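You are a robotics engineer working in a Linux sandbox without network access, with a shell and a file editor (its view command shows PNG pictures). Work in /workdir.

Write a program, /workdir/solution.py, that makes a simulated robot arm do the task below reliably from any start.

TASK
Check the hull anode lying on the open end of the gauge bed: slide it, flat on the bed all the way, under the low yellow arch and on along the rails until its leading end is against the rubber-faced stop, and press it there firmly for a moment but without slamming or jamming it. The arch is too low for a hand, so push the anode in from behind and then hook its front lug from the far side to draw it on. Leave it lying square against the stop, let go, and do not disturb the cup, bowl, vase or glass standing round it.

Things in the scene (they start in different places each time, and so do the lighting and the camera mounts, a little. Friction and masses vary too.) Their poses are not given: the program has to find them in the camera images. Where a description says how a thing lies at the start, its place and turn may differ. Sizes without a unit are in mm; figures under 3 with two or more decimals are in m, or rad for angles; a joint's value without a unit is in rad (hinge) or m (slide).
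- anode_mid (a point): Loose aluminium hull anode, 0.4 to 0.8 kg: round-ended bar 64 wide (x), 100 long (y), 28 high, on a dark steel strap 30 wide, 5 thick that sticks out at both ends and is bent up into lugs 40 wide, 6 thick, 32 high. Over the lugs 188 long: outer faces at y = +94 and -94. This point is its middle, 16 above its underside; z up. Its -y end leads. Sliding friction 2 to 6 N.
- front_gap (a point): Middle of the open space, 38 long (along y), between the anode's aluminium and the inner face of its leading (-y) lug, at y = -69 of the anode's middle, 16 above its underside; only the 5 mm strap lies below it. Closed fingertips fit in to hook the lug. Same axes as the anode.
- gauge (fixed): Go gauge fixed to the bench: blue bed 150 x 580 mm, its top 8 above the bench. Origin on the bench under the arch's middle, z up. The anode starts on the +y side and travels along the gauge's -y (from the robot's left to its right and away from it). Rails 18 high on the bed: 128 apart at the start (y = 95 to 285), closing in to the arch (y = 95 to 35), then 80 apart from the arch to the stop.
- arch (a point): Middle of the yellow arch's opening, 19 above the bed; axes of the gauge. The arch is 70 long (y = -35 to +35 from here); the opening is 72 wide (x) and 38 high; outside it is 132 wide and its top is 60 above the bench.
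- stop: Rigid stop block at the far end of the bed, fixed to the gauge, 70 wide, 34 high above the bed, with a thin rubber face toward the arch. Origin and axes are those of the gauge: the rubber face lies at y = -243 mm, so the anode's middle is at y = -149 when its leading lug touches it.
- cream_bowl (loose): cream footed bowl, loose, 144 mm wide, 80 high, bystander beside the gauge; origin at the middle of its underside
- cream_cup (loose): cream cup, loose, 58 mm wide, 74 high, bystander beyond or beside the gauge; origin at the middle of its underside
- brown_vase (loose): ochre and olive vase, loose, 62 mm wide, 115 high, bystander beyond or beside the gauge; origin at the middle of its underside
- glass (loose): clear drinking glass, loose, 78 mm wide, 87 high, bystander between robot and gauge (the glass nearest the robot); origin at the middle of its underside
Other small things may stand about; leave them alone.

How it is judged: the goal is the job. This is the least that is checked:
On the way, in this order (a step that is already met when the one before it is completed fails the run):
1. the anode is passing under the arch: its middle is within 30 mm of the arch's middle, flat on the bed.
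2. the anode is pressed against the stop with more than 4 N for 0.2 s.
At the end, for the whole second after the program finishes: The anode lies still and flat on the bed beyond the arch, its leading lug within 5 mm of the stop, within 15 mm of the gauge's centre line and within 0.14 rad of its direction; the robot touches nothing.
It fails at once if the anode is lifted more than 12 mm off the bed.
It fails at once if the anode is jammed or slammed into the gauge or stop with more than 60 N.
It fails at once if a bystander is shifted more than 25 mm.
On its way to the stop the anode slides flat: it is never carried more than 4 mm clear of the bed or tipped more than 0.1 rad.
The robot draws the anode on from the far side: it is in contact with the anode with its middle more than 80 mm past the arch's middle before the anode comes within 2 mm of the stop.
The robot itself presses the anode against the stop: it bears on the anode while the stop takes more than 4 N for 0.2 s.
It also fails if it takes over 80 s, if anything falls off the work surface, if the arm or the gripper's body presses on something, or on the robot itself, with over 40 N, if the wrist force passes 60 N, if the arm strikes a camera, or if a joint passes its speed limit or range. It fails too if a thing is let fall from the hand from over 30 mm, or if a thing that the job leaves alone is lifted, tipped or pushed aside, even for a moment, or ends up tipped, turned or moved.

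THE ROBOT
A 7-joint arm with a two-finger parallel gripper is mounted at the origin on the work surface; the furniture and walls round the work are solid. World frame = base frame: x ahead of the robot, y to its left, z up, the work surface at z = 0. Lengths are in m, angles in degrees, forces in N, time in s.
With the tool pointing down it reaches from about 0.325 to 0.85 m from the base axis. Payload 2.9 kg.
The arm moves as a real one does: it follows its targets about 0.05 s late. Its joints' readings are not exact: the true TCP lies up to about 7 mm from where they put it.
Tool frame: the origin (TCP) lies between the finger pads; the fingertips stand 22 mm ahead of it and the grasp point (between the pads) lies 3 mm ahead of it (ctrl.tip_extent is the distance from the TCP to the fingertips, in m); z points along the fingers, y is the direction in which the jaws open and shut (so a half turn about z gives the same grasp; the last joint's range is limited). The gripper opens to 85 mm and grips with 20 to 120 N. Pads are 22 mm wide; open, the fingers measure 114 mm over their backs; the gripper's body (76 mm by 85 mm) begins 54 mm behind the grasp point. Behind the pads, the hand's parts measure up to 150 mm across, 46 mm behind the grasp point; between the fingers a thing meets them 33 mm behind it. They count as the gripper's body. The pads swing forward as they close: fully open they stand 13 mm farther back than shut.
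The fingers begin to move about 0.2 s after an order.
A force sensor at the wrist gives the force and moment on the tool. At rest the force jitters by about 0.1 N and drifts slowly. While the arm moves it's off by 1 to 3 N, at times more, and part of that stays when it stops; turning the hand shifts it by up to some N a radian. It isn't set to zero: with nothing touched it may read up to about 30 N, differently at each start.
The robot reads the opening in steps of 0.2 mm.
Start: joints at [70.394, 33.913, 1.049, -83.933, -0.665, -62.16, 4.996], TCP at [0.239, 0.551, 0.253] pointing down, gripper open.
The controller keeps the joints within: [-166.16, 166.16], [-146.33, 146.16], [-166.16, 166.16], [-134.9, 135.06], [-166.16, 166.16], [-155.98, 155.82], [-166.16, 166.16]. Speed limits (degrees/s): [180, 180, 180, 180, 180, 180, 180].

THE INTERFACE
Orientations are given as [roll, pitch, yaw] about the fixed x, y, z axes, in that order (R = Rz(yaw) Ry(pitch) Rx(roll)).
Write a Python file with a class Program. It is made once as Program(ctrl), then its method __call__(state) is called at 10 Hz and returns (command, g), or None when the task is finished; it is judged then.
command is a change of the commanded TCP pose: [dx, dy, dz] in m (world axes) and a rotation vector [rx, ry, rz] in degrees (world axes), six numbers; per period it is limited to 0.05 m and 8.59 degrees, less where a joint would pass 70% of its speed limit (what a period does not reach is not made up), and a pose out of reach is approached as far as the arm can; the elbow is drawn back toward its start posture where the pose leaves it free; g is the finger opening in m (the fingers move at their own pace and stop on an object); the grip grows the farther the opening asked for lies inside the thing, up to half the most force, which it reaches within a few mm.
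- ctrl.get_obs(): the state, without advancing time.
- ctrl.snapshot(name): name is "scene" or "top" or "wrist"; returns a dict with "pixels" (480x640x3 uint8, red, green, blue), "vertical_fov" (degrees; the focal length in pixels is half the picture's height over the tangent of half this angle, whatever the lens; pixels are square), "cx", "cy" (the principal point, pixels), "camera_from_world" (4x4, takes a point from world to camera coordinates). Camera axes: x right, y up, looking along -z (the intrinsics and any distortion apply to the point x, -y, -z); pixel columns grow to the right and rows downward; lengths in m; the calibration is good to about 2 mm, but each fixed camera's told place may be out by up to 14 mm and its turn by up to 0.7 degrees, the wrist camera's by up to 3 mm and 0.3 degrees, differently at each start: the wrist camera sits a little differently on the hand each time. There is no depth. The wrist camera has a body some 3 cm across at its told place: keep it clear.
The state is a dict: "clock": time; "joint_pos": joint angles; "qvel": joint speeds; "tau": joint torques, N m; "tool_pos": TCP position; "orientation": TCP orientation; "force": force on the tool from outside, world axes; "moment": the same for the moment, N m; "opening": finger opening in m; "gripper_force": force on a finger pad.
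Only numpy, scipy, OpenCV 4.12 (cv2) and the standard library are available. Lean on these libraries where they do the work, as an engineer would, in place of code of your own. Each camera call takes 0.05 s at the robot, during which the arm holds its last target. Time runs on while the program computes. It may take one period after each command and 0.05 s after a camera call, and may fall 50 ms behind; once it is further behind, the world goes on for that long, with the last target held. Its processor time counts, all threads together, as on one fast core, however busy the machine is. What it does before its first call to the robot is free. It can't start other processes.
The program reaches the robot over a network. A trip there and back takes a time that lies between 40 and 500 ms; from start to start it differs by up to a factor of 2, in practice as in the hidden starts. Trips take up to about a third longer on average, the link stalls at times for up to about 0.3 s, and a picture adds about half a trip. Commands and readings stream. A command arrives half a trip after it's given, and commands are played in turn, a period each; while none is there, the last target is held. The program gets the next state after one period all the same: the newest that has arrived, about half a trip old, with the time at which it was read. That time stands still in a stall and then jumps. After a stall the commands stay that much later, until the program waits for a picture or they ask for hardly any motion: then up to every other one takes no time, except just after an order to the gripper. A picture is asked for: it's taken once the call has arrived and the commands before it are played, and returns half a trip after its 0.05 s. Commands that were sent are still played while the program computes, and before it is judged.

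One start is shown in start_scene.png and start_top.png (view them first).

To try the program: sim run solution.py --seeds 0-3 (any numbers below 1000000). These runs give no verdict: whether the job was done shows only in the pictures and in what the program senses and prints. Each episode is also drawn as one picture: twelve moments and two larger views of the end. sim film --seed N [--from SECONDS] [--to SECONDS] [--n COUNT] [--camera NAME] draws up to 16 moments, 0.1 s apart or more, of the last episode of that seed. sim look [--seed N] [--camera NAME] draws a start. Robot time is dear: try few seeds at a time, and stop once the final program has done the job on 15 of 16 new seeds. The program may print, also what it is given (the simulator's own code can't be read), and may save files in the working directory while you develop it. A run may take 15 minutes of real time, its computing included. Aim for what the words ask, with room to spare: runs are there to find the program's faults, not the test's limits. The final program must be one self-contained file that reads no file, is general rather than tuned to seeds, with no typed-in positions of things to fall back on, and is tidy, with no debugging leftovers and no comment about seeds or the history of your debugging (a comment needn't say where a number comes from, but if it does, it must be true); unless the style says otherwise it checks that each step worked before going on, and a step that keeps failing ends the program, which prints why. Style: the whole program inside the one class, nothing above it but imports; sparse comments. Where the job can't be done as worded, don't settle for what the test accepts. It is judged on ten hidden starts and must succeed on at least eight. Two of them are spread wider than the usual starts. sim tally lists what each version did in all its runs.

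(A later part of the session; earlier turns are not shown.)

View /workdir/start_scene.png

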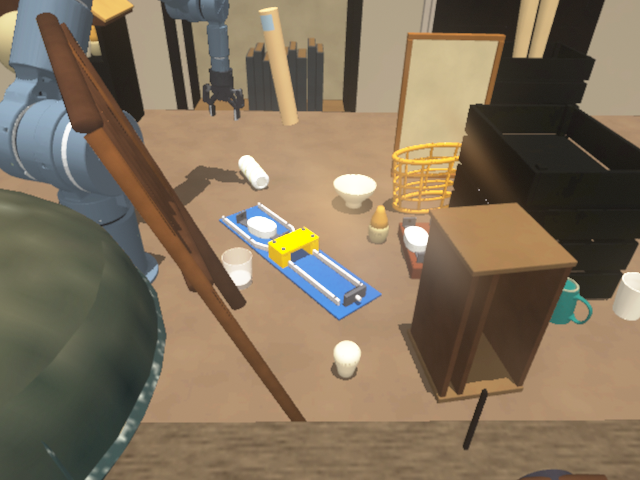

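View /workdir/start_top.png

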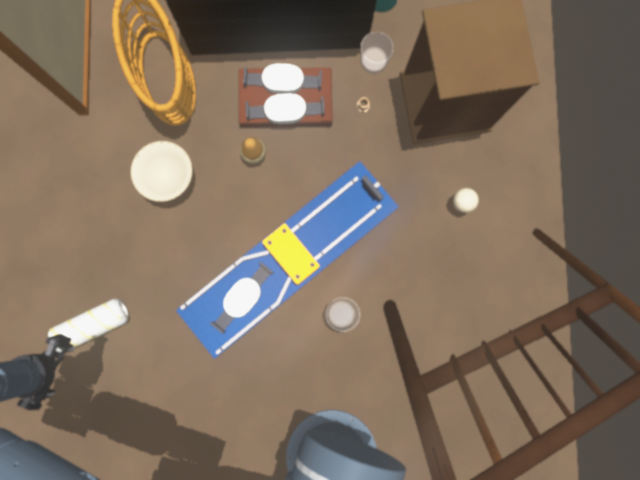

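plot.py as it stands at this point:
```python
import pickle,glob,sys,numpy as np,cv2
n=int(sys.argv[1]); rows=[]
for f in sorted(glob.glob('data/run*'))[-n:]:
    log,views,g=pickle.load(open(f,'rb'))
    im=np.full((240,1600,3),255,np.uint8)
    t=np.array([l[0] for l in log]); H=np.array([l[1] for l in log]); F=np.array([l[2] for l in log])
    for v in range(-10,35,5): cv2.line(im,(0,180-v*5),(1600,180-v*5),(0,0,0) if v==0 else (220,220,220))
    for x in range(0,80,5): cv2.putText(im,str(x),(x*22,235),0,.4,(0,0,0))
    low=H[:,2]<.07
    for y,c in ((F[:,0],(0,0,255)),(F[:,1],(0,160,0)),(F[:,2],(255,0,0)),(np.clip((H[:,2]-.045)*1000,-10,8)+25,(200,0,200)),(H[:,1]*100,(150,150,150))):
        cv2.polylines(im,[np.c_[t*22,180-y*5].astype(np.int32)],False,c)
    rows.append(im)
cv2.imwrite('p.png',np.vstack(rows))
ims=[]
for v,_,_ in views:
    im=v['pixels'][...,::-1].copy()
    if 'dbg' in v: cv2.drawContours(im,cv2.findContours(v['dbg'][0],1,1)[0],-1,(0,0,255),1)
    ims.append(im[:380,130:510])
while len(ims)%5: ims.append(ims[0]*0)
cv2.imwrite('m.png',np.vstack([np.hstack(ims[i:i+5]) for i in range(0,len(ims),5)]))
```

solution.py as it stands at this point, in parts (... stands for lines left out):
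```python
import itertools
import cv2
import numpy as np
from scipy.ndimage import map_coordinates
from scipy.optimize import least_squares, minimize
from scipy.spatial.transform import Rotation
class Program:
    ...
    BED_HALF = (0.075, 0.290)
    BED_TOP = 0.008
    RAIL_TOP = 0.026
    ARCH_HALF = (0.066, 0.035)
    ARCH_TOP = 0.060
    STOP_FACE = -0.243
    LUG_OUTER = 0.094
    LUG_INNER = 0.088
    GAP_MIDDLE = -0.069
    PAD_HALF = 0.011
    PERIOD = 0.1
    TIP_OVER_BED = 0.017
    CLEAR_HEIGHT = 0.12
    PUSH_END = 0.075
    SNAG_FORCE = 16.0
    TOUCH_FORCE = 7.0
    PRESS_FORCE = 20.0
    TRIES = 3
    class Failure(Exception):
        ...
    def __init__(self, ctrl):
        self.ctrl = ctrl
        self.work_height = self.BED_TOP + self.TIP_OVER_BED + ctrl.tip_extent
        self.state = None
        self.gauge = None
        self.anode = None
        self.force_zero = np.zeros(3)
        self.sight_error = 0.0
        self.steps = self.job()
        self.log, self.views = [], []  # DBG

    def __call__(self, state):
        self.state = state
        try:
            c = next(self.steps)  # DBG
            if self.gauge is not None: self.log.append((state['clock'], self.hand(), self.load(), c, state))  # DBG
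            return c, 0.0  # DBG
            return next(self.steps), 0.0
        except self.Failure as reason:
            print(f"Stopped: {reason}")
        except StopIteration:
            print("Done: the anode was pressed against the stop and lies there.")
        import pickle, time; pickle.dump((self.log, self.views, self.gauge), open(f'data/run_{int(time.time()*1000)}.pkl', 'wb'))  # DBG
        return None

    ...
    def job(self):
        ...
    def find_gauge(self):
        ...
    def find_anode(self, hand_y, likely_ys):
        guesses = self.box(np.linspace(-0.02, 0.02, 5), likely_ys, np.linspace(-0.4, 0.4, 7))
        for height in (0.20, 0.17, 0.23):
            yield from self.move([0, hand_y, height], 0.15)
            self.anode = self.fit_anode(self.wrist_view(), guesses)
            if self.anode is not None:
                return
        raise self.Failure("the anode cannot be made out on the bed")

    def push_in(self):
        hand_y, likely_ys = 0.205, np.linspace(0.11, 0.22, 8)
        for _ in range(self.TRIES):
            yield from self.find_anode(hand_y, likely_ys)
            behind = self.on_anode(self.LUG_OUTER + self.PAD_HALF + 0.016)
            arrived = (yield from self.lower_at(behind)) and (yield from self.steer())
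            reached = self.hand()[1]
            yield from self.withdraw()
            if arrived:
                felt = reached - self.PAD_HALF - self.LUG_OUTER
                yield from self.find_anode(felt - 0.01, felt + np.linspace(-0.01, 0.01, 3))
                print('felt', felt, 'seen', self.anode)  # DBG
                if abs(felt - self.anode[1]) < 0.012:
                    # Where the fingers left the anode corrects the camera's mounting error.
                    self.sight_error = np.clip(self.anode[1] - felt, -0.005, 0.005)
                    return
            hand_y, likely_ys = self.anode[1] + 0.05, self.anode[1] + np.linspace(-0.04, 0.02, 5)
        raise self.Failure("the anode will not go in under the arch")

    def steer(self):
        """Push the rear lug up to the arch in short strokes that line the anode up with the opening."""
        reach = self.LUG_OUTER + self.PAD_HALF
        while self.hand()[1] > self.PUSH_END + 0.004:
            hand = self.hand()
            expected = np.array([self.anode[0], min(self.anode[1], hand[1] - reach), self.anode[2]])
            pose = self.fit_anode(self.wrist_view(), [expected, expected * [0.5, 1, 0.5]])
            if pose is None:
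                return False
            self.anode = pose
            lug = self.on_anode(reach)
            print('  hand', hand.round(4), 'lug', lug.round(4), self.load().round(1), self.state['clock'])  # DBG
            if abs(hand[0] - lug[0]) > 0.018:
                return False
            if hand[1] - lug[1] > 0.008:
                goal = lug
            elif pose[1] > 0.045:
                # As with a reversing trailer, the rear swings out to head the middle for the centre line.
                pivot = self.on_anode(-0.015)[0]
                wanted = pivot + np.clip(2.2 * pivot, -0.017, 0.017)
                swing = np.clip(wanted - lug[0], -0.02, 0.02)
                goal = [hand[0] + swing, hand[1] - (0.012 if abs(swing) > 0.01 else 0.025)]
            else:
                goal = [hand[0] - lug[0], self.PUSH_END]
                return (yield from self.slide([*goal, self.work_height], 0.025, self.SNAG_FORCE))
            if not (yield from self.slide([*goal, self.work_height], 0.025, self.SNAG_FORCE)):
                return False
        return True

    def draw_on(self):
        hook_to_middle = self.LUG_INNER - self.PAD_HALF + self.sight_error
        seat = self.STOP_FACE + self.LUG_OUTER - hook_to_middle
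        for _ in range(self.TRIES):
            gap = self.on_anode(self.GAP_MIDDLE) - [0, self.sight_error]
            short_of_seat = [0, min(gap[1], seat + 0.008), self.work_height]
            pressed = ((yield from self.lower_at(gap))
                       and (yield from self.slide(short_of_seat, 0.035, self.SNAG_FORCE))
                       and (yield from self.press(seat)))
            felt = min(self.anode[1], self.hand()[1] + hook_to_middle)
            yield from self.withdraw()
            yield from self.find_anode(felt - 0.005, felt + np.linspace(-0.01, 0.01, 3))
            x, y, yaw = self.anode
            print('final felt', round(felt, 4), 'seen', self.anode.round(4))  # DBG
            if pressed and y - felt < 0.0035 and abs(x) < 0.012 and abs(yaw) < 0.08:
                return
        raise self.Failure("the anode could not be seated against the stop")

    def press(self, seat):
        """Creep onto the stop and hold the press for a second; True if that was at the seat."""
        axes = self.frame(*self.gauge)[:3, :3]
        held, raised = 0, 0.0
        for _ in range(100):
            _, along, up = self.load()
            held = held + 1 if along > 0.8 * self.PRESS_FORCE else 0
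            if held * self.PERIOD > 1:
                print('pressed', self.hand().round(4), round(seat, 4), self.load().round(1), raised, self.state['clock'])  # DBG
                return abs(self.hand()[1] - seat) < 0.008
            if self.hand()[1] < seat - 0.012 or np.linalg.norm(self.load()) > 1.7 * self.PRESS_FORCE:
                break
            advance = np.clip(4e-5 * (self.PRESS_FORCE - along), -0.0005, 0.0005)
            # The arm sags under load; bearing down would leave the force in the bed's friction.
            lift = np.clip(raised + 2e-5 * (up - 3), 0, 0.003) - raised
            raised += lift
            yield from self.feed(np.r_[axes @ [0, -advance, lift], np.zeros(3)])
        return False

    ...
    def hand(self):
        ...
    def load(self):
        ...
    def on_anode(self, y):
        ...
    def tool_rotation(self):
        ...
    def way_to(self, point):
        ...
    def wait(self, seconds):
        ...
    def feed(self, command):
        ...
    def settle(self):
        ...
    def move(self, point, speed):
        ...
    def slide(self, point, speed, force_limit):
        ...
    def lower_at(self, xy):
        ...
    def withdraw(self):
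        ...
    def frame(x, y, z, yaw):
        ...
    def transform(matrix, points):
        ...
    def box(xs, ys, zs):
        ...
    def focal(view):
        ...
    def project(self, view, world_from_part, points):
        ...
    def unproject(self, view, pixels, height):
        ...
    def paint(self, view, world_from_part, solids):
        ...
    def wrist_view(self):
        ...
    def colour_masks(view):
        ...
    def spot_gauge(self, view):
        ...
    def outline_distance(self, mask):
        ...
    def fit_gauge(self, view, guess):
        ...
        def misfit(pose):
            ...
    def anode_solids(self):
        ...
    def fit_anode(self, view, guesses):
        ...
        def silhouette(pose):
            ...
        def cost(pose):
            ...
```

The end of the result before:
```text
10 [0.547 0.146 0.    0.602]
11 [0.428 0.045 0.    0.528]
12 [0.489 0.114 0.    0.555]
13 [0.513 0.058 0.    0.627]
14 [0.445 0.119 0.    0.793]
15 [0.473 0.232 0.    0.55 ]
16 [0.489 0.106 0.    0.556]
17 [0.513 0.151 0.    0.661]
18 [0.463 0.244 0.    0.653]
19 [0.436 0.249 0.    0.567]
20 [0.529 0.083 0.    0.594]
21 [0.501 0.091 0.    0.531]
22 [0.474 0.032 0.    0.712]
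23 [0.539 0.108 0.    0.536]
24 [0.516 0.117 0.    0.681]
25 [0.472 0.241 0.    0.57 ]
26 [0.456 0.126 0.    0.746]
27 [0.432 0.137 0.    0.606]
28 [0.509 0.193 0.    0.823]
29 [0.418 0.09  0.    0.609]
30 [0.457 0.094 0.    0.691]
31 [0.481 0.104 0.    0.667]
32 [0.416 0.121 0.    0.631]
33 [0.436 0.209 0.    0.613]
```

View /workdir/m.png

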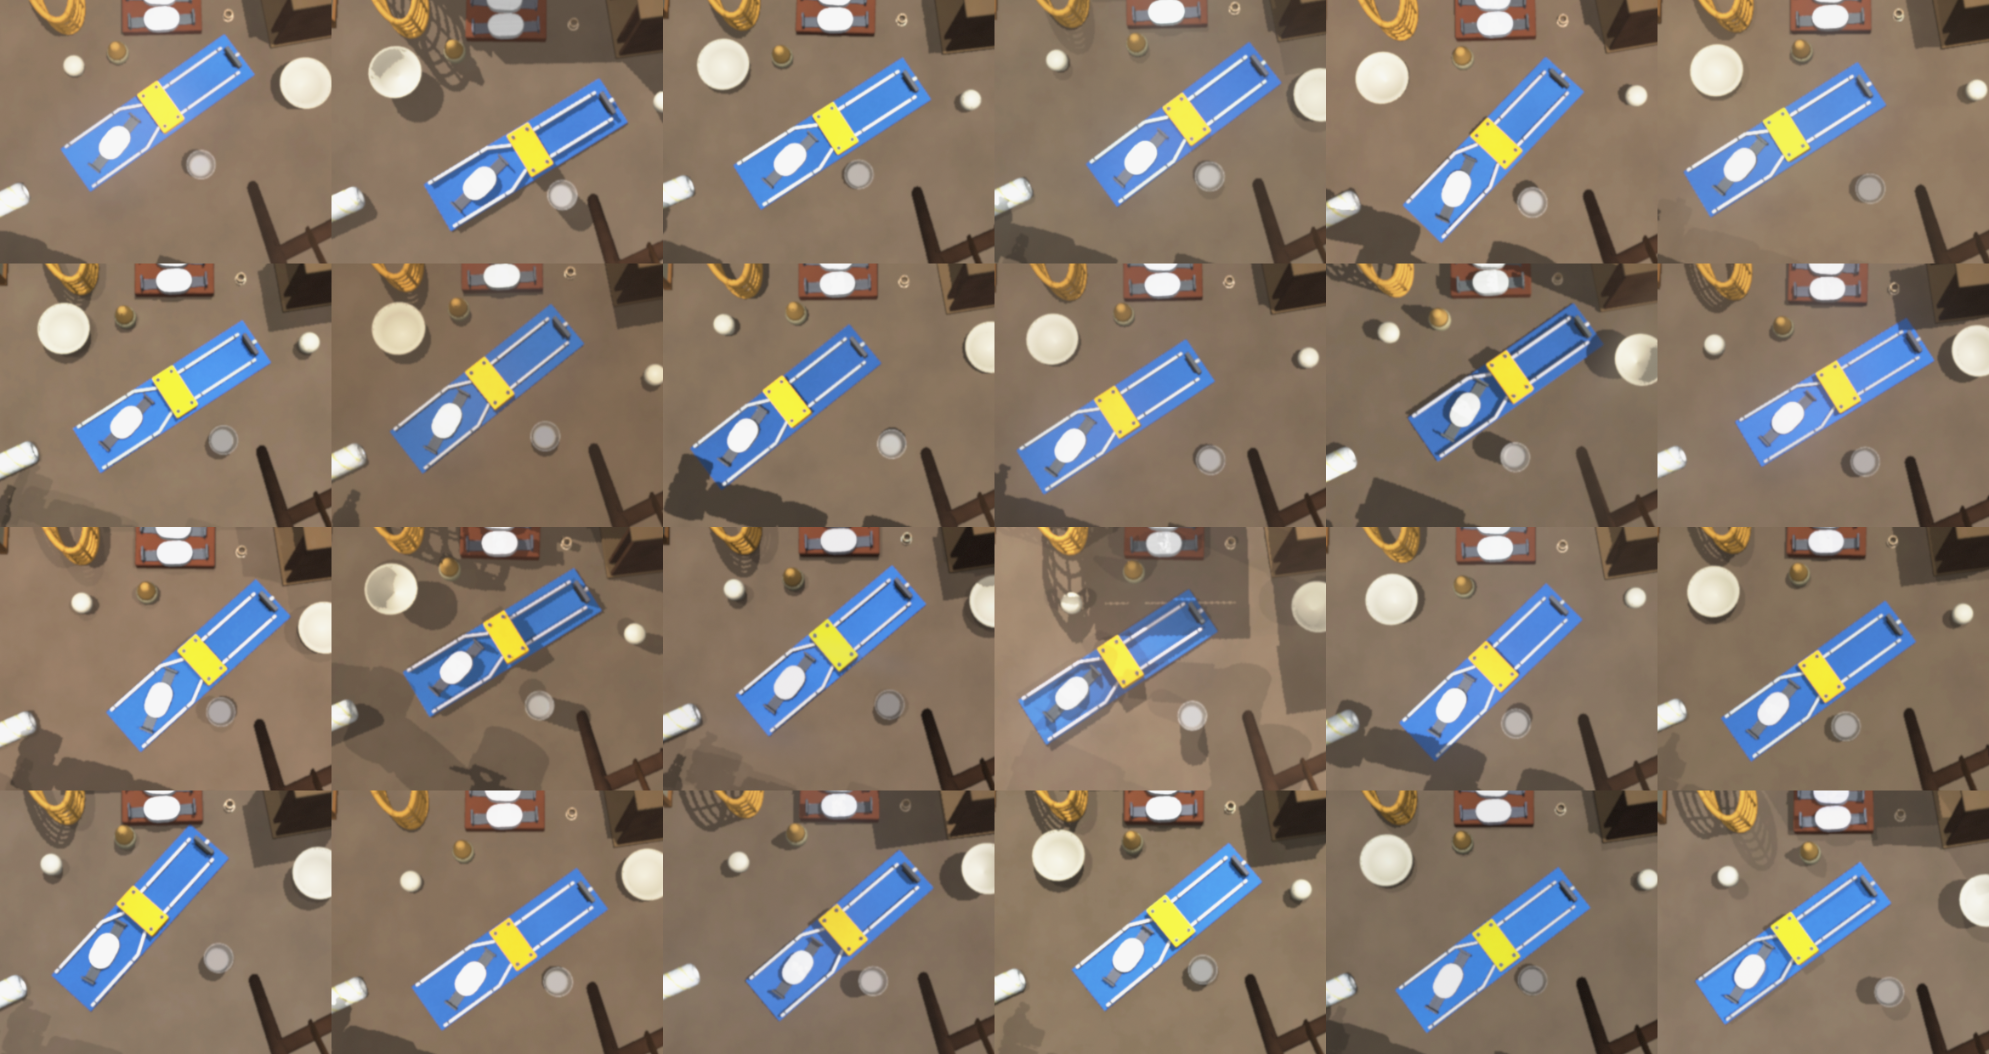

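```bash
cd /workdir; for s in 11 20 25 32; do sim run solution.py --seeds $s; done; python3 plot.py 4
```

View /workdir/p.png

```text
seed 11: ran (55.01 s)
  peaks (forces smoothed over 0.04 s; joint_speed as a share of its limit): {'wrist_N': 21.65, 'joint_speed': 0.13}
  printed:
    gauge [ 0.4793  0.0253 -0.0068  0.5583] [0.73 1.02 1.62]
    gauge [ 0.479   0.026  -0.0072  0.5562] [0.47 0.99 1.67]
    anode [-0.0048  0.1631  0.2419] 0.976 18977
    lower [-0.0011  0.0008 -0.0018]
    down [ 0.0008 -0.0007  0.0016] [-0.4  0.1 -0.1] 14.4667
    anode [-0.0036  0.1633  0.2426] 0.981 34223
      hand [-0.033   0.2798  0.0486] lug [-0.0288  0.2653] [-0.4  0.1 -0.1] 14.4667
    anode [-0.0033  0.1634  0.2497] 0.983 42307
      hand [-0.0286  0.2648  0.0472] lug [-0.0293  0.2651] [ 0.2  0.2 -0.1] 16.0333
    anode [-0.0005  0.1494  0.1248] 0.983 40914
      hand [-0.008   0.253   0.0471] lug [-0.0135  0.2535] [-0.2  0.2  0.1] 17.8917
    anode [ 0.0016  0.1369 -0.0439] 0.983 40672
      hand [0.0099 0.2402 0.0472] lug [0.0062 0.2418] [-0.2 -0.2 -0.1] 19.6583
    anode [ 0.0009  0.1123 -0.0122] 0.985 40716
      hand [0.0062 0.2158 0.0469] lug [0.0022 0.2173] [-0.3  0.2 -0.1] 21.725
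    anode [ 0.0005  0.0871 -0.0016] 0.985 40761
      hand [0.0073 0.1908 0.047 ] lug [0.0007 0.1921] [-0.2  0.3  0.1] 23.8917
    anode [ 0.0004  0.0614 -0.0055] 0.983 40259
      hand [0.0077 0.1649 0.0482] lug [0.0009 0.1664] [-0.2  0.  -0.2] 25.8583
    anode [ 0.      0.0374 -0.0153] 0.988 40153
      hand [0.0068 0.1411 0.0457] lug [0.0016 0.1424] [-0.1 -0.3 -0.2] 27.9167
    eased [0.0067 0.0811 0.047 ] [-0.3 -0.1 -0.3]
    anode [-0.0027 -0.028  -0.0166] 0.973 7281
    felt -0.030287906179535737 seen [-0.00271225 -0.02803982 -0.01659486]
    lower [-0.0002 -0.0002 -0.0016]
    down [0.0003 0.0002 0.0023] [ 0.   0.2 -0.2] 41.1583
    pressed [ 2.000e-04 -2.255e-01  4.800e-02] -0.2282 [-1.8 19.8  8.9] 0.0010903673023647852 48.6583
    eased [ 2.000e-04 -2.194e-01  4.840e-02] [ 0.2  0.5 -0.4]
    anode [-0.0005 -0.1472 -0.0044] 0.985 13608
    final felt -0.1462 seen [-0.0005 -0.1472 -0.0044]
    Done: the anode was pressed against the stop and lies there.
seed 11 drawn, picture: /workdir/pics/film_7_11.png
1 run
seed 20: ran (54.13 s)
  peaks (forces smoothed over 0.04 s; joint_speed as a share of its limit): {'wrist_N': 19.18, 'joint_speed': 0.12}
  printed:
    gauge [ 0.5617  0.0463 -0.0056  0.5919] [0.39 0.62 1.23]
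    gauge [ 0.5615  0.0467 -0.0059  0.5939] [0.52 0.78 1.2 ]
    anode [-4.000e-04  1.534e-01  4.062e-01] 0.98 19838
    lower [-0.0013  0.0009 -0.0027]
    down [ 0.0009 -0.0007  0.0021] [-0.4  0.1 -0.2] 13.9667
    anode [0.     0.1539 0.415 ] 0.982 39196
      hand [-0.0473  0.2639  0.0491] lug [-0.0423  0.25  ] [-0.4  0.1 -0.2] 13.9667
    anode [-2.000e-04  1.499e-01  3.867e-01] 0.982 45206
      hand [-0.0414  0.2497  0.0473] lug [-0.0398  0.2471] [-0.1  0.5 -0. ] 15.3583
    anode [0.0014 0.1334 0.2181] 0.984 41421
      hand [-0.0214  0.2376  0.0471] lug [-0.0214  0.2359] [-0.2  0.2 -0.2] 17.1333
    anode [0.0056 0.12   0.0541] 0.985 39907
      hand [-0.0013  0.2257  0.047 ] lug [-0.      0.2249] [-0.1  0.1 -0.3] 18.925
    anode [ 0.0086  0.1077 -0.1162] 0.983 40055
      hand [0.0187 0.2138 0.047 ] lug [0.0208 0.212 ] [-0.4  0.  -0.4] 20.7167
    anode [ 0.0078  0.0822 -0.131 ] 0.982 40183
      hand [0.0195 0.1884 0.0475] lug [0.0215 0.1863] [-0.1 -0.   0. ] 22.6
    anode [ 0.0062  0.0573 -0.1119] 0.984 40289
      hand [0.0165 0.1634 0.0463] lug [0.0179 0.1616] [-0.3  0.6 -0.4] 24.5
    anode [ 0.0035  0.0323 -0.1058] 0.987 36756
      hand [0.0128 0.1384 0.0469] lug [0.0145 0.1367] [-0.3 -0.  -0.1] 26.375
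    eased [-0.0008  0.0815  0.0476] [-0.5  0.1 -0.5]
    anode [ 0.0011 -0.0304  0.0105] 0.97 7785
    felt -0.03015321631439595 seen [ 0.00107243 -0.03042151  0.0104709 ]
    lower [-0.0004 -0.0001  0.0011]
    down [ 0.0006  0.0006 -0.0004] [ 0.3 -0.5 -0. ] 40.1583
    pressed [ 2.000e-04 -2.233e-01  4.760e-02] -0.2257 [-0.5 18.   5.5] 0.002142009660880557 48.0583
    eased [-0.0008 -0.2196  0.0497] [-0.1 -0.1  0. ]
    anode [ 0.0003 -0.1475  0.008 ] 0.984 13721
    final felt -0.1465 seen [ 0.0003 -0.1475  0.008 ]
    Done: the anode was pressed against the stop and lies there.
seed 20 drawn, picture: /workdir/pics/film_8_20.png
1 run
seed 25: ran (56.18 s)
  peaks (forces smoothed over 0.04 s; joint_speed as a share of its limit): {'wrist_N': 19.18, 'joint_speed': 0.21}
  printed:
    gauge [ 0.4953  0.2101 -0.0053  0.6068] [0.35 0.61 1.18]
    gauge [ 0.4947  0.2102 -0.0064  0.6075] [0.46 0.65 1.39]
    anode [0.0049 0.1595 0.2024] 0.979 19031
    lower [-0.0005 -0.0009 -0.0009]
    down [0.0011 0.001  0.0023] [-0.1  0.3 -0.6] 15.075
    anode [0.0048 0.1605 0.2082] 0.981 32973
      hand [-0.0183  0.279   0.0493] lug [-0.0169  0.2633] [-0.1  0.3 -0.6] 15.075
    anode [0.0049 0.1596 0.2036] 0.983 41332
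      hand [-0.0172  0.2629  0.0469] lug [-0.0164  0.2624] [ 0.   0.4 -0.6] 16.6333
    anode [0.0083 0.1462 0.0366] 0.983 40102
      hand [0.0034 0.2507 0.0473] lug [0.0045 0.2511] [-0.1  0.3 -0.7] 18.475
    anode [ 0.0108  0.1345 -0.1462] 0.983 40892
      hand [0.0233 0.2388 0.047 ] lug [0.0261 0.2384] [-0.3  0.5 -0.7] 20.325
    anode [ 0.0089  0.109  -0.1512] 0.983 40778
      hand [0.0224 0.2134 0.0472] lug [0.0247 0.2128] [-0.3  0.3 -0.7] 22.375
    anode [ 0.0061  0.0854 -0.1324] 0.984 40743
      hand [0.0189 0.1895 0.0468] lug [0.02   0.1895] [-0.3 -0.2 -0.4] 24.3167
    anode [ 0.0035  0.0586 -0.0897] 0.983 40272
      hand [0.0119 0.1632 0.0472] lug [0.0129 0.1632] [-0.  -0.1 -0.7] 26.2667
    anode [ 0.0018  0.0339 -0.0455] 0.988 37229
      hand [0.0061 0.1384 0.0471] lug [0.0066 0.1388] [ 0.1  0.9 -1. ] 28.2167
    eased [0.0006 0.0819 0.0482] [-0.2  0.2 -0.3]
    anode [ 0.0004 -0.03    0.0092] 0.977 7727
    felt -0.029789241021258336 seen [ 0.00040308 -0.02995351  0.0091988 ]
    lower [ 0.0008 -0.0001 -0.0017]
    down [-0.0006  0.0004  0.0019] [-0.5  0.3 -0.7] 41.8583
    pressed [ 0.0013 -0.2241  0.0478] -0.2258 [ 0.2 18.2  5.7] 0.0017682667837347404 49.9583
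    eased [ 0.0006 -0.2196  0.0495] [-0.4  0.3 -0.2]
    anode [ 0.0038 -0.1477  0.0011] 0.984 13256
    final felt -0.1472 seen [ 0.0038 -0.1477  0.0011]
    Done: the anode was pressed against the stop and lies there.
seed 25 drawn, picture: /workdir/pics/film_9_25.png
1 run
seed 32: ran (55.37 s, 0.07 s of it while the program computed)
  peaks (forces smoothed over 0.04 s; joint_speed as a share of its limit): {'wrist_N': 20.14, 'joint_speed': 0.17}
  printed:
    gauge [ 0.454   0.087  -0.0048  0.6423] [0.41 0.62 1.19]
    gauge [ 0.4535  0.0876 -0.0047  0.6404] [0.44 0.75 1.27]
    anode [0.0036 0.1638 0.399 ] 0.971 18917
    lower [-0.0011  0.0008 -0.0019]
    down [ 0.0007 -0.0009  0.0016] [ 0.2 -0.  -0.1] 14.2917
    anode [0.0041 0.1643 0.4128] 0.974 38430
      hand [-0.0426  0.2744  0.0486] lug [-0.0381  0.2604] [ 0.2 -0.  -0.1] 14.2917
    anode [0.0039 0.1603 0.3786] 0.981 44824
      hand [-0.0379  0.2598  0.0473] lug [-0.0349  0.2579] [ 0.1 -0.  -0.4] 15.7167
    anode [0.006  0.1434 0.2118] 0.981 40961
      hand [-0.017   0.2483  0.047 ] lug [-0.016  0.246] [-0.2  1.3 -0.9] 17.5583
    anode [0.0096 0.1298 0.0441] 0.98 39508
      hand [0.0029 0.2362 0.0471] lug [0.005  0.2347] [ 0.3  0.1 -0.1] 19.3917
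    anode [ 0.0128  0.1161 -0.1252] 0.98 38916
      hand [0.0228 0.224  0.047 ] lug [0.0259 0.2203] [-0.  -0.1 -0.4] 21.3083
    anode [ 0.0117  0.0924 -0.1365] 0.981 39804
      hand [0.0234 0.1989 0.0461] lug [0.026  0.1965] [-0.  0. -0.] 23.2417
    anode [ 0.0095  0.0677 -0.165 ] 0.98 39614
      hand [0.0236 0.1738 0.0477] lug [0.0267 0.1713] [ 0.4 -0.   0. ] 25.275
    anode [ 0.0039  0.0436 -0.1646] 0.981 39721
      hand [0.0207 0.1491 0.0475] lug [0.0211 0.1471] [ 0.2 -0.4 -0.2] 27.3083
    eased [0.0007 0.0815 0.0474] [ 0.4 -0.  -0.1]
    anode [-0.0026 -0.0307 -0.0167] 0.969 7618
    felt -0.030357728433672418 seen [-0.0025635  -0.0306918  -0.01665641]
    lower [ 0.0008 -0.0005  0.0012]
    down [-0.0006  0.0002 -0.0003] [ 0.4  0.1 -0.1] 41.8583
    pressed [ 0.0003 -0.2229  0.048 ] -0.2257 [-0.3 18.1  8. ] 0.0018190471661716696 49.25
    eased [ 0.0004 -0.218   0.0494] [ 0.4 -0.5 -0.1]
    anode [ 0.0004 -0.1478  0.0014] 0.977 13391
    final felt -0.1463 seen [ 0.0004 -0.1478  0.0014]
    Done: the anode was pressed against the stop and lies there.
seed 32 drawn, picture: /workdir/pics/film_10_32.png
1 run
```

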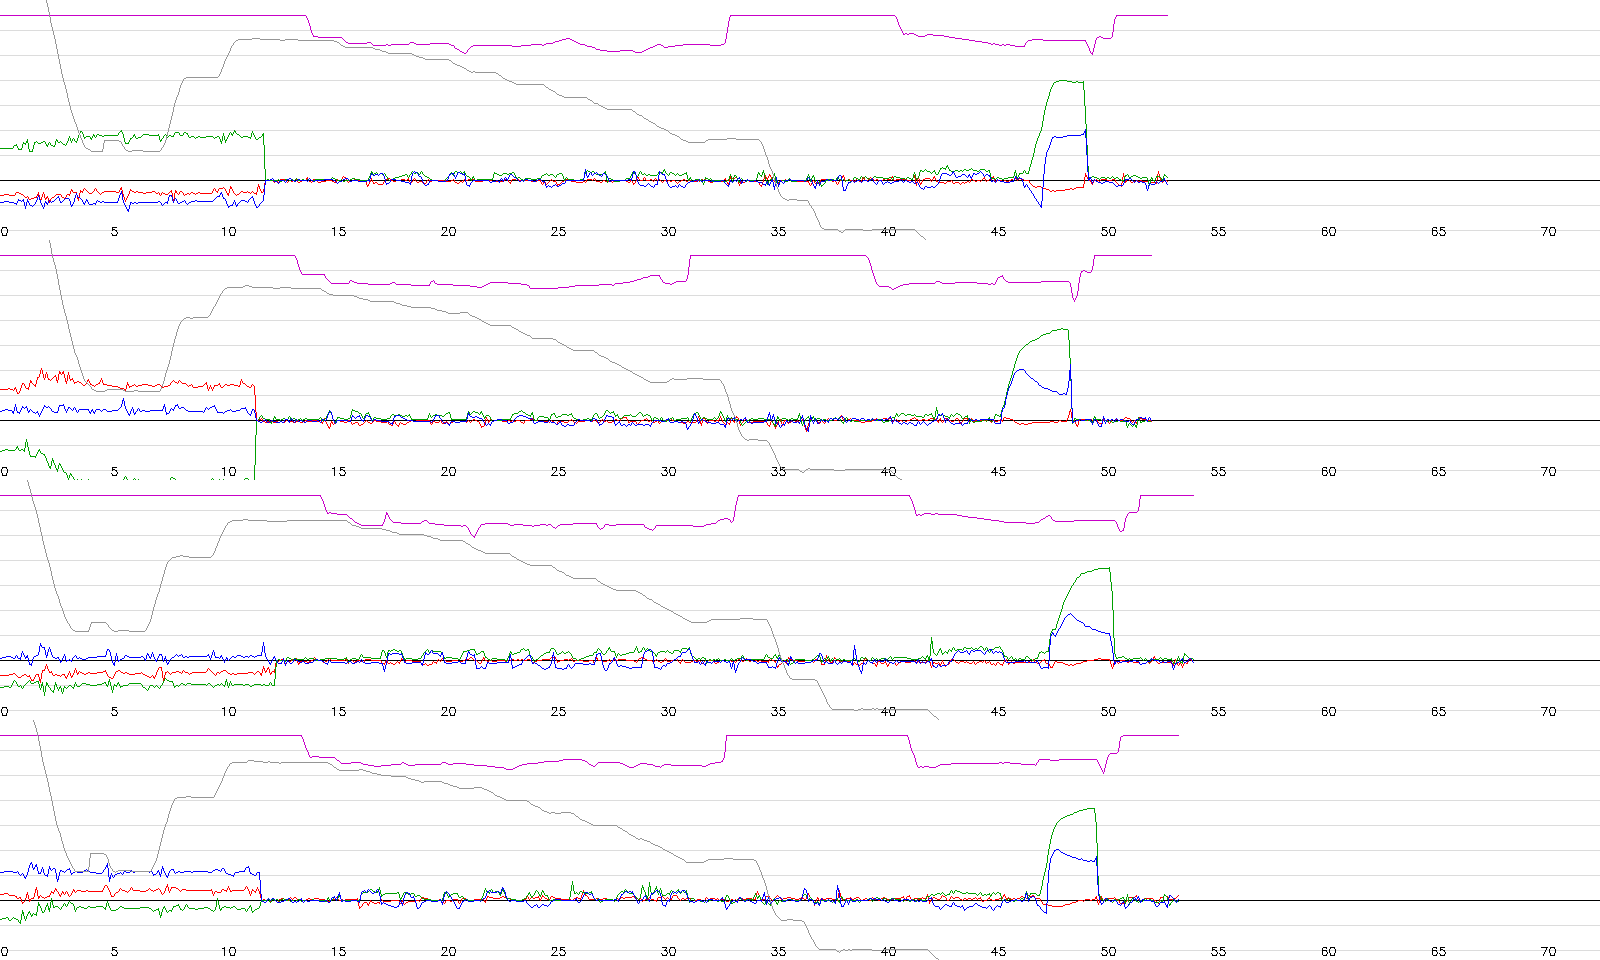

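```bash
cd /workdir; python3 - <<'E'
s=open('solution.py').read()
def rep(a,b):
    global s
    assert s.count(a)==1,a
    s=s.replace(a,b)
rep('''+ 0.016)
            arrived''','''+ 0.016)
            behind[0] = np.clip(behind[0], -0.046, 0.046)
            arrived''')
rep("np.linspace(-0.4, 0.4, 7)","np.linspace(-0.5, 0.5, 7)")
rep('''            print("Done: the anode was pressed against the stop and lies there.")
''','''            x, y, yaw = self.anode
            print(f"Done: pressed with {self.press_force:.0f} N; the anode's middle lies at "
                  f"x = {1000 * x:.1f}, y = {1000 * y:.1f} mm, turned {yaw:.3f} rad.")
''')
rep('''                return abs(self.hand()[1] - seat) < 0.008''','''                self.press_force = along
                return abs(self.hand()[1] - seat) < 0.008''')
rep("        self.sight_error = 0.0\n","        self.sight_error = 0.0\n        self.press_force = 0.0\n")
rep('''            if arrived:
''','''            if arrived:
''')
rep('''                    return
            hand_y, likely_ys = self.anode''','''                    return
            print("The push fell short of the arch.")
            hand_y, likely_ys = self.anode''')
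rep('''abs(yaw) < 0.08:
                return
''','''abs(yaw) < 0.08:
                return
            print("The anode is not yet seated.")
''')
open('dev.py','w').write(s)
open('solution.py','w').write(''.join(l for l in s.splitlines(True) if '# DBG' not in l))
d=s
a=d.replace("gap = self.on_anode(self.GAP_MIDDLE) - [0, self.sight_error]","gap = self.on_anode(self.GAP_MIDDLE) - [0, self.sight_error + (0.012 if _ == 0 else 0)]")
open('fault_hook.py','w').write(a)
b=d.replace("            self.anode = pose\n            lug","            self.anode = pose\n            if pose[1] < 0.1 and not hasattr(self,'f'):\n                self.f=1; return False\n            lug")
assert a!=d and b!=d
open('fault_push.py','w').write(b)
E
sim run fault_hook.py --seeds 5 | grep -v '^    anode\|  hand'; sim run fault_push.py --seeds 6| grep -v '^    anode'; cat solution.py
```

```text
seed 5: ran (60.83 s)
  peaks (forces smoothed over 0.04 s; joint_speed as a share of its limit): {'wrist_N': 41.67, 'joint_speed': 0.19}
  printed:
    gauge [ 0.4516  0.1411 -0.0067  0.6324] [0.44 0.88 1.7 ]
    gauge [ 0.4509  0.1416 -0.0072  0.6329] [0.56 0.83 1.32]
    lower [-0.001   0.0001 -0.0016]
    down [ 0.0008 -0.0002  0.0016] [-0.3  0.1 -0.1] 14.1083
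    eased [-0.0026  0.0819  0.0472] [-0.1  0.1 -0.3]
    felt -0.029789750817487082 seen [ 0.00136202 -0.03218633  0.01439416]
    lower [-0.0006  0.0001 -0.0022]
    guard [ 0.0036 -0.1109  0.0651] [-1.8  2.1 13.6]
    down [ 0.0019 -0.0011  0.0175] [-2.2  8.  41.1] 38.2833
    eased [ 0.0043 -0.1119  0.0645] [-2.2  8.  41.1]
    final felt -0.0373 seen [ 0.0011 -0.0329  0.0167]
    The anode is not yet seated.
    lower [0.0015 0.0009 0.0007]
    down [-0.0005 -0.0007  0.0001] [0.2 0.1 0. ] 47.0
    pressed [ 0.0003 -0.2209  0.0473] -0.2236 [ 1.9 18.1  6.2] 0.001960801021790018 54.5917
    eased [-0.     -0.2165  0.0493] [0.  0.2 0. ]
    final felt -0.1463 seen [ 0.0046 -0.1469  0.0093]
    Done: pressed with 18 N; the anode's middle lies at x = 4.6, y = -146.9 mm, turned 0.009 rad.
seed 5 drawn, picture: /workdir/pics/film_11_5.png
1 run
seed 6: ran (64.45 s, 0.05 s of it while the program computed)
  peaks (forces smoothed over 0.04 s; joint_speed as a share of its limit): {'wrist_N': 19.92, 'joint_speed': 0.15}
  printed:
    gauge [ 0.4696  0.1004 -0.0039  0.6633] [0.45 0.75 1.27]
    gauge [ 0.4691  0.1006 -0.0044  0.6653] [0.68 0.82 1.39]
    lower [-0.0011  0.0008 -0.0019]
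    down [ 0.0013 -0.0003  0.0017] [ 0.3 -0.1 -0.3] 13.4
      hand [-0.023   0.2747  0.0487] lug [-0.0203  0.2599] [ 0.3 -0.1 -0.3] 13.4
      hand [-0.0204  0.2597  0.0471] lug [-0.0205  0.2579] [ 0.   0.1 -0.1] 14.8667
      hand [2.000e-04 2.476e-01 4.710e-02] lug [0.0018 0.2466] [ 0.3 -0.3 -0.2] 16.6417
      hand [0.02   0.2352 0.047 ] lug [0.0223 0.2327] [ 0.2 -0.1 -0.2] 18.6083
      hand [0.0302 0.2234 0.0469] lug [0.0322 0.2215] [ 0.2  0.4 -0.2] 20.1083
    eased [0.0301 0.2051 0.0472] [-0.1 -0.1 -0.3]
    The push fell short of the arch.
    lower [ 0.0003  0.0006 -0.0014]
    down [ 0.0002 -0.0006  0.0017] [-0.   0.2 -0. ] 31.8583
      hand [0.033  0.2116 0.0487] lug [0.0313 0.1963] [-0.   0.2 -0. ] 31.8583
      hand [0.0316 0.196  0.0478] lug [0.031  0.1944] [-0.2  0.4 -0.1] 33.3417
      hand [0.03   0.1708 0.0466] lug [0.0305 0.1685] [-0.1  0.6 -0.1] 35.2167
      hand [0.0229 0.1459 0.047 ] lug [0.0217 0.1438] [-0.1  0.1 -0.2] 37.1833
    eased [0.0019 0.0811 0.0479] [-0.2  0.1 -0.2]
    felt -0.0302328863977636 seen [-0.00370652 -0.03005267 -0.02416888]
    lower [ 0.0006 -0.0012 -0.0009]
    down [-0.0005  0.0007  0.0019] [ 0.3 -0.2  0.1] 50.9667
    pressed [ 0.001  -0.2234  0.0481] -0.2262 [ 0.8 18.3  7. ] 0.0024471785780794666 58.4667
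    eased [ 0.0006 -0.2186  0.0499] [ 0.1 -0.3  0.1]
    final felt -0.1462 seen [ 0.0007 -0.147  -0.0097]
    Done: pressed with 18 N; the anode's middle lies at x = 0.7, y = -147.0 mm, turned -0.010 rad.
seed 6 drawn, picture: /workdir/pics/film_12_6.png
1 run
import itertools

import cv2
import numpy as np
from scipy.ndimage import map_coordinates
from scipy.optimize import least_squares, minimize
from scipy.spatial.transform import Rotation


class Program:
    """Push the anode under the arch, hook its front lug and draw it against the stop.

    Lengths are in m. Unless named otherwise, points are in the gauge's frame (travel
    is along -y). The gauge's pose is (x, y, z, yaw), the anode's (x, y, yaw) on the gauge.
    """

    BED_HALF = (0.075, 0.290)
    BED_TOP = 0.008
    RAIL_TOP = 0.026
    ARCH_HALF = (0.066, 0.035)
    ARCH_TOP = 0.060
    STOP_FACE = -0.243
    LUG_OUTER = 0.094
    LUG_INNER = 0.088
    GAP_MIDDLE = -0.069
    PAD_HALF = 0.011

    PERIOD = 0.1
    TIP_OVER_BED = 0.017
    CLEAR_HEIGHT = 0.12
    PUSH_END = 0.075
    SNAG_FORCE = 16.0
    TOUCH_FORCE = 7.0
    PRESS_FORCE = 20.0
    TRIES = 3

    class Failure(Exception):
        pass

    def __init__(self, ctrl):
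        self.ctrl = ctrl
        self.work_height = self.BED_TOP + self.TIP_OVER_BED + ctrl.tip_extent
        self.state = None
        self.gauge = None
        self.anode = None
        self.force_zero = np.zeros(3)
        self.sight_error = 0.0
        self.press_force = 0.0
        self.steps = self.job()

    def __call__(self, state):
        self.state = state
        try:
            return next(self.steps), 0.0
        except self.Failure as reason:
            print(f"Stopped: {reason}")
        except StopIteration:
            x, y, yaw = self.anode
            print(f"Done: pressed with {self.press_force:.0f} N; the anode's middle lies at "
                  f"x = {1000 * x:.1f}, y = {1000 * y:.1f} mm, turned {yaw:.3f} rad.")
        return None

    # ---- the job ----

    def job(self):
        yield from self.find_gauge()
        yield from self.push_in()
        yield from self.draw_on()

    def find_gauge(self):
        for _ in range(self.TRIES):
            self.gauge = self.spot_gauge(self.ctrl.snapshot("top"))
            if self.gauge is not None:
                break
        else:
            raise self.Failure("the gauge is not in the overhead picture")
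        good_fits = 0
        for height in (0.22, 0.18, 0.20, 0.17):
            yield from self.move([0, 0.058, height], 0.2)
            pose = self.fit_gauge(self.wrist_view(), self.gauge)
            if pose is not None:
                self.gauge = pose
                good_fits += 1
            if good_fits == 2:
                return
        raise self.Failure("the wrist camera cannot make out the arch")

    def find_anode(self, hand_y, likely_ys):
        guesses = self.box(np.linspace(-0.02, 0.02, 5), likely_ys, np.linspace(-0.5, 0.5, 7))
        for height in (0.20, 0.17, 0.23):
            yield from self.move([0, hand_y, height], 0.15)
            self.anode = self.fit_anode(self.wrist_view(), guesses)
            if self.anode is not None:
                return
        raise self.Failure("the anode cannot be made out on the bed")

    def push_in(self):
        hand_y, likely_ys = 0.205, np.linspace(0.11, 0.22, 8)
        for _ in range(self.TRIES):
            yield from self.find_anode(hand_y, likely_ys)
            behind = self.on_anode(self.LUG_OUTER + self.PAD_HALF + 0.016)
            behind[0] = np.clip(behind[0], -0.046, 0.046)
            arrived = (yield from self.lower_at(behind)) and (yield from self.steer())
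            reached = self.hand()[1]
            yield from self.withdraw()
            if arrived:
                felt = reached - self.PAD_HALF - self.LUG_OUTER
                yield from self.find_anode(felt - 0.01, felt + np.linspace(-0.01, 0.01, 3))
                if abs(felt - self.anode[1]) < 0.012:
                    # Where the fingers left the anode corrects the camera's mounting error.
                    self.sight_error = np.clip(self.anode[1] - felt, -0.005, 0.005)
                    return
            print("The push fell short of the arch.")
            hand_y, likely_ys = self.anode[1] + 0.05, self.anode[1] + np.linspace(-0.04, 0.02, 5)
        raise self.Failure("the anode will not go in under the arch")

    def steer(self):
        """Push the rear lug up to the arch in short strokes that line the anode up with the opening."""
        reach = self.LUG_OUTER + self.PAD_HALF
        while self.hand()[1] > self.PUSH_END + 0.004:
            hand = self.hand()
            expected = np.array([self.anode[0], min(self.anode[1], hand[1] - reach), self.anode[2]])
            pose = self.fit_anode(self.wrist_view(), [expected, expected * [0.5, 1, 0.5]])
            if pose is None:
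                return False
            self.anode = pose
            lug = self.on_anode(reach)
            if abs(hand[0] - lug[0]) > 0.018:
                return False
            if hand[1] - lug[1] > 0.008:
                goal = lug
            elif pose[1] > 0.045:
                # As with a reversing trailer, the rear swings out to head the middle for the centre line.
                pivot = self.on_anode(-0.015)[0]
                wanted = pivot + np.clip(2.2 * pivot, -0.017, 0.017)
                swing = np.clip(wanted - lug[0], -0.02, 0.02)
                goal = [hand[0] + swing, hand[1] - (0.012 if abs(swing) > 0.01 else 0.025)]
            else:
                goal = [hand[0] - lug[0], self.PUSH_END]
                return (yield from self.slide([*goal, self.work_height], 0.025, self.SNAG_FORCE))
            if not (yield from self.slide([*goal, self.work_height], 0.025, self.SNAG_FORCE)):
                return False
        return True

    def draw_on(self):
        hook_to_middle = self.LUG_INNER - self.PAD_HALF + self.sight_error
        seat = self.STOP_FACE + self.LUG_OUTER - hook_to_middle
        for _ in range(self.TRIES):
            gap = self.on_anode(self.GAP_MIDDLE) - [0, self.sight_error]
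            short_of_seat = [0, min(gap[1], seat + 0.008), self.work_height]
            pressed = ((yield from self.lower_at(gap))
                       and (yield from self.slide(short_of_seat, 0.035, self.SNAG_FORCE))
                       and (yield from self.press(seat)))
            felt = min(self.anode[1], self.hand()[1] + hook_to_middle)
            yield from self.withdraw()
            yield from self.find_anode(felt - 0.005, felt + np.linspace(-0.01, 0.01, 3))
            x, y, yaw = self.anode
            if pressed and y - felt < 0.0035 and abs(x) < 0.012 and abs(yaw) < 0.08:
                return
            print("The anode is not yet seated.")
        raise self.Failure("the anode could not be seated against the stop")

    def press(self, seat):
        """Creep onto the stop and hold the press for a second; True if that was at the seat."""
        axes = self.frame(*self.gauge)[:3, :3]
        held, raised = 0, 0.0
        for _ in range(100):
            _, along, up = self.load()
            held = held + 1 if along > 0.8 * self.PRESS_FORCE else 0
            if held * self.PERIOD > 1:
                self.press_force = along
                return abs(self.hand()[1] - seat) < 0.008
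            if self.hand()[1] < seat - 0.012 or np.linalg.norm(self.load()) > 1.7 * self.PRESS_FORCE:
                break
            advance = np.clip(4e-5 * (self.PRESS_FORCE - along), -0.0005, 0.0005)
            # The arm sags under load; bearing down would leave the force in the bed's friction.
            lift = np.clip(raised + 2e-5 * (up - 3), 0, 0.003) - raised
            raised += lift
            yield from self.feed(np.r_[axes @ [0, -advance, lift], np.zeros(3)])
        return False

    # ---- motion ----

    def hand(self):
        return self.transform(np.linalg.inv(self.frame(*self.gauge)), self.state["tool_pos"])

    def load(self):
        return (self.state["force"] - self.force_zero) @ self.frame(*self.gauge)[:3, :3]

    def on_anode(self, y):
        """Point on the anode's long axis."""
        return self.anode[:2] + y * np.array([-np.sin(self.anode[2]), np.cos(self.anode[2])])

    def tool_rotation(self):
        return Rotation.from_euler("xyz", self.state["orientation"], degrees=True)

    def way_to(self, point):
        """Change of pose that takes the hand to a point: pointing down, camera leading."""
        shift = self.transform(self.frame(*self.gauge), point) - self.state["tool_pos"]
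        upright = Rotation.from_euler("xyz", [np.pi, 0, self.gauge[3] - np.pi / 2])
        return np.r_[shift, (upright * self.tool_rotation().inv()).as_rotvec(degrees=True)]

    def wait(self, seconds):
        end = self.state["clock"] + seconds
        while self.state["clock"] < end:
            yield np.zeros(6)

    def feed(self, command):
        """Send one step, then hold still for as long as the link stalls."""
        clock = self.state["clock"]
        yield command
        while self.state["clock"] == clock:
            yield np.zeros(6)

    def settle(self):
        yield from self.wait(0.35)
        for _ in range(10):
            before = self.state["tool_pos"]
            yield from self.wait(0.05)
            if np.linalg.norm(self.state["tool_pos"] - before) < 0.0004:
                return

    def move(self, point, speed):
        """Smooth move through free space."""
        way = self.way_to(point)
        seconds = max(1.5 * np.linalg.norm(way[:3]) / speed, np.linalg.norm(way[3:]) / 40, 0.5)
        phase = np.linspace(0, np.pi, int(seconds / self.PERIOD) + 1)
        for share in -np.diff(np.cos(phase)) / 2:
            yield share * way
        yield from self.settle()

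    def slide(self, point, speed, force_limit):
        """Straight move that ends early, returning False, when the hand meets the force limit."""
        way = self.way_to(point)
        way[3:] = 0
        count = max(2, int(np.ceil(np.linalg.norm(way) / speed / self.PERIOD)))
        for _ in range(count):
            yield from self.feed(way / count)
            if np.linalg.norm(self.load()) > force_limit:
                yield -2 * way / count
                yield from self.settle()
                return False
        yield from self.settle()
        return np.linalg.norm(self.load()) < force_limit

    def lower_at(self, xy):
        """Bring the fingertips down to working height; False if they land on something."""
        above = [*xy, self.work_height + 0.026]
        yield from self.move([*xy, self.CLEAR_HEIGHT], 0.15)
        yield from self.move(above, 0.12)
        if np.linalg.norm((self.hand() - above)[:2]) > 0.0025:
            yield from self.move(above, 0.05)
        self.force_zero = np.array(self.state["force"])
        clear = yield from self.slide([*xy, self.work_height], 0.013, self.TOUCH_FORCE)
        return clear

    def withdraw(self):
        """Ease off the lug, then go straight up."""
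        if self.hand()[2] < self.work_height + 0.006:
            wind_up = np.clip(self.load()[1] / 3500, 0, 0.006)
            yield from self.move(self.hand() + [0, 0.006 + wind_up, 0], 0.02)
        yield from self.move([*self.hand()[:2], self.CLEAR_HEIGHT], 0.1)

    # ---- geometry ----

    @staticmethod
    def frame(x, y, z, yaw):
        c, s = np.cos(yaw), np.sin(yaw)
        return np.array([[c, -s, 0, x], [s, c, 0, y], [0, 0, 1, z], [0, 0, 0, 1]])

    @staticmethod
    def transform(matrix, points):
        return np.asarray(points) @ matrix[:3, :3].T + matrix[:3, 3]

    @staticmethod
    def box(xs, ys, zs):
        return np.array(list(itertools.product(xs, ys, zs)))

    @staticmethod
    def focal(view):
        return view["pixels"].shape[0] / 2 / np.tan(np.radians(view["vertical_fov"]) / 2)

    def project(self, view, world_from_part, points):
        p = self.transform(view["camera_from_world"] @ world_from_part, points)
        return p[:, :2] / p[:, 2:] * [-self.focal(view), self.focal(view)] + [view["cx"], view["cy"]]

    def unproject(self, view, pixels, height):
        camera = np.linalg.inv(view["camera_from_world"])
        xy = (np.reshape(pixels, (-1, 2)) - [view["cx"], view["cy"]]) / self.focal(view)
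        rays = np.c_[xy * [1, -1], -np.ones(len(xy))] @ camera[:3, :3].T
        return camera[:2, 3] + rays[:, :2] * (height - camera[2, 3]) / rays[:, 2:]

    def paint(self, view, world_from_part, solids):
        """Silhouette of a list of convex solids."""
        mask = np.zeros(view["pixels"].shape[:2], np.uint8)
        for solid in solids:
            corners = np.round(16 * self.project(view, world_from_part, solid)).astype(np.int32)
            cv2.fillConvexPoly(mask, cv2.convexHull(corners), 1, shift=4)
        return mask

    # ---- vision ----

    def wrist_view(self):
        view = self.ctrl.snapshot("wrist")
        edge = self.state["tool_pos"] + self.tool_rotation().apply([self.PAD_HALF, 0, self.ctrl.tip_extent])
        view["fingertip_row"] = int(self.project(view, np.eye(4), [edge])[0, 1])
        return view

    @staticmethod
    def colour_masks(view):
        r, g, b = cv2.split(view["pixels"].astype(np.float32))
        blue = (b - r > 0.16 * (b + r + 20)) & (b > g)
        yellow = (g - b > 0.28 * (g + b + 20)) & (g > 0.62 * r) & (r > 0.85 * g)
        speck = np.ones((3, 3), np.uint8)
        return [cv2.morphologyEx(m.astype(np.uint8), cv2.MORPH_OPEN, speck) for m in (blue, yellow)]

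    def spot_gauge(self, view):
        """Rough pose of the gauge from the overhead camera, or None."""
        blue, yellow = self.colour_masks(view)
        near_blue = cv2.dilate(blue, np.ones((41, 41), np.uint8))
        joined = cv2.morphologyEx(blue | (yellow & near_blue), cv2.MORPH_CLOSE, np.ones((11, 11), np.uint8))
        count, labels = cv2.connectedComponents(joined)
        for label in range(1, count):
            pixels = cv2.findNonZero(blue * (labels == label))
            if pixels is None or len(pixels) < 500:
                continue
            outline = self.unproject(view, cv2.convexHull(pixels), self.BED_TOP)
            centre, size, angle = cv2.minAreaRect(outline.astype(np.float32))
            if np.allclose(sorted(size), 2 * np.array(self.BED_HALF), atol=0.035):
                yaw = np.radians(angle) + (np.pi / 2 if size[0] > size[1] else 0)
                # Of the two ways along the bed, travel runs to the robot's right and away.
                if np.cos(yaw) + np.sin(yaw) < 0:
                    yaw += np.pi
                return np.array([*centre, 0, yaw])
        return None

    def outline_distance(self, mask):
        """Signed distance in pixels from the convex outline of a mask."""
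        hull = cv2.fillConvexPoly(np.zeros_like(mask), cv2.convexHull(cv2.findNonZero(mask)), 1)
        outside, inside = (cv2.distanceTransform(m, cv2.DIST_L2, 5) for m in (1 - hull, hull))
        return np.where(hull > 0, 0.5 - inside, outside - 0.5)

    def fit_gauge(self, view, guess):
        """Fit the arch's top and the bed's sides in a wrist view from over the arch, or None."""
        ax, ay = self.ARCH_HALF
        bx = self.BED_HALF[0]
        t = np.linspace(-0.85, 0.85, 15)
        arch = np.r_[self.box(t * ax, (-ay, ay), [self.ARCH_TOP]), self.box((-ax, ax), t * ay, [self.ARCH_TOP])]
        bed = self.box((-bx, bx), np.linspace(-0.07, 0.07, 15), [self.BED_TOP])
        regions = (self.box((-bx - 0.05, bx + 0.05), (-0.15, 0.15), [self.BED_TOP]),
                   self.box((-ax - 0.05, ax + 0.05), (-ay - 0.05, ay + 0.05), [self.ARCH_TOP]))
        blue, yellow = (mask & self.paint(view, self.frame(*guess), [region])
                        for mask, region in zip(self.colour_masks(view), regions))
        if min(blue.sum(), yellow.sum()) < 2000:
            return None
        _, labels, stats, _ = cv2.connectedComponentsWithStats(yellow)
        yellow = (labels == 1 + stats[1:, cv2.CC_STAT_AREA].argmax()).astype(np.uint8)
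        guess = np.r_[self.unproject(view, cv2.minAreaRect(cv2.findNonZero(yellow))[0], self.ARCH_TOP)[0], guess[2:]]
        targets = ((bed, self.outline_distance(blue)), (arch, self.outline_distance(yellow)))

        def misfit(pose):
            return np.concatenate([
                map_coordinates(field, self.project(view, self.frame(*pose), points).T[::-1], order=1, mode="nearest")
                for points, field in targets])

        fit = least_squares(lambda d: misfit(guess + (d - 1) / 100), np.ones(4), loss="soft_l1", diff_step=0.01)
        pose = guess + (fit.x - 1) / 100
        return pose if np.percentile(abs(fit.fun), 80) < 2 and abs(pose[2]) < 0.02 else None

    def anode_solids(self):
        turn = np.linspace(0, 2 * np.pi, 24, endpoint=False)
        ring = np.c_[0.032 * np.cos(turn), 0.032 * np.sin(turn), np.zeros(24)]
        bar = (ring[:, None] + self.box([0], (-0.018, 0.018), (0, 0.028))).reshape(-1, 3)
        strap = self.box((-0.015, 0.015), (-self.LUG_INNER, self.LUG_INNER), (0, 0.005))
        lug = self.box((-0.02, 0.02), (self.LUG_INNER, self.LUG_OUTER), (0, 0.032))
        return [bar, strap, lug, lug * [1, -1, 1]]

    def fit_anode(self, view, guesses):
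        """Match the anode's silhouette to what hides the blue between the rails, or None."""
        gauge = self.frame(*self.gauge)
        ax, ay = self.ARCH_HALF
        bed = [self.BED_TOP]
        lane = [self.box((-0.061, 0.061), (0.095, 0.288), bed),
                np.r_[self.box((-0.061, 0.061), [0.095], bed), self.box((-0.033, 0.033), [ay], bed)],
                self.box((-0.036, 0.036), (self.STOP_FACE + 0.002, ay), bed)]
        arch = self.box((-ax, ax), (-ay - 0.002, ay + 0.002), (self.BED_TOP, self.ARCH_TOP))
        seen = 1 - self.paint(view, gauge, [arch])
        seen[view["fingertip_row"] - 8:] = 0
        blue = self.colour_masks(view)[0] & seen
        solid = (1 - blue) & seen & self.paint(view, gauge, lane)
        weight = blue.astype(np.float32) - solid
        solids = self.anode_solids()

        def silhouette(pose):
            return self.paint(view, gauge @ self.frame(pose[0], pose[1], self.BED_TOP, pose[2]), solids)

        def cost(pose):
            return cv2.sumElems(cv2.copyTo(weight, silhouette(pose)))[0]

        start = np.array(min(guesses, key=cost))
        simplex = start + np.r_[np.zeros((1, 3)), np.diag([0.005, 0.005, 0.06])]
        pose = minimize(cost, start, method="Nelder-Mead",
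                        options=dict(initial_simplex=simplex, xatol=3e-4, fatol=10, maxfev=150)).x
        shape = silhouette(pose)
        overlap = (shape & solid).sum() / max(1, (solid | (shape & blue)).sum())
        return pose if overlap > 0.7 and solid.sum() > 1000 else None
```

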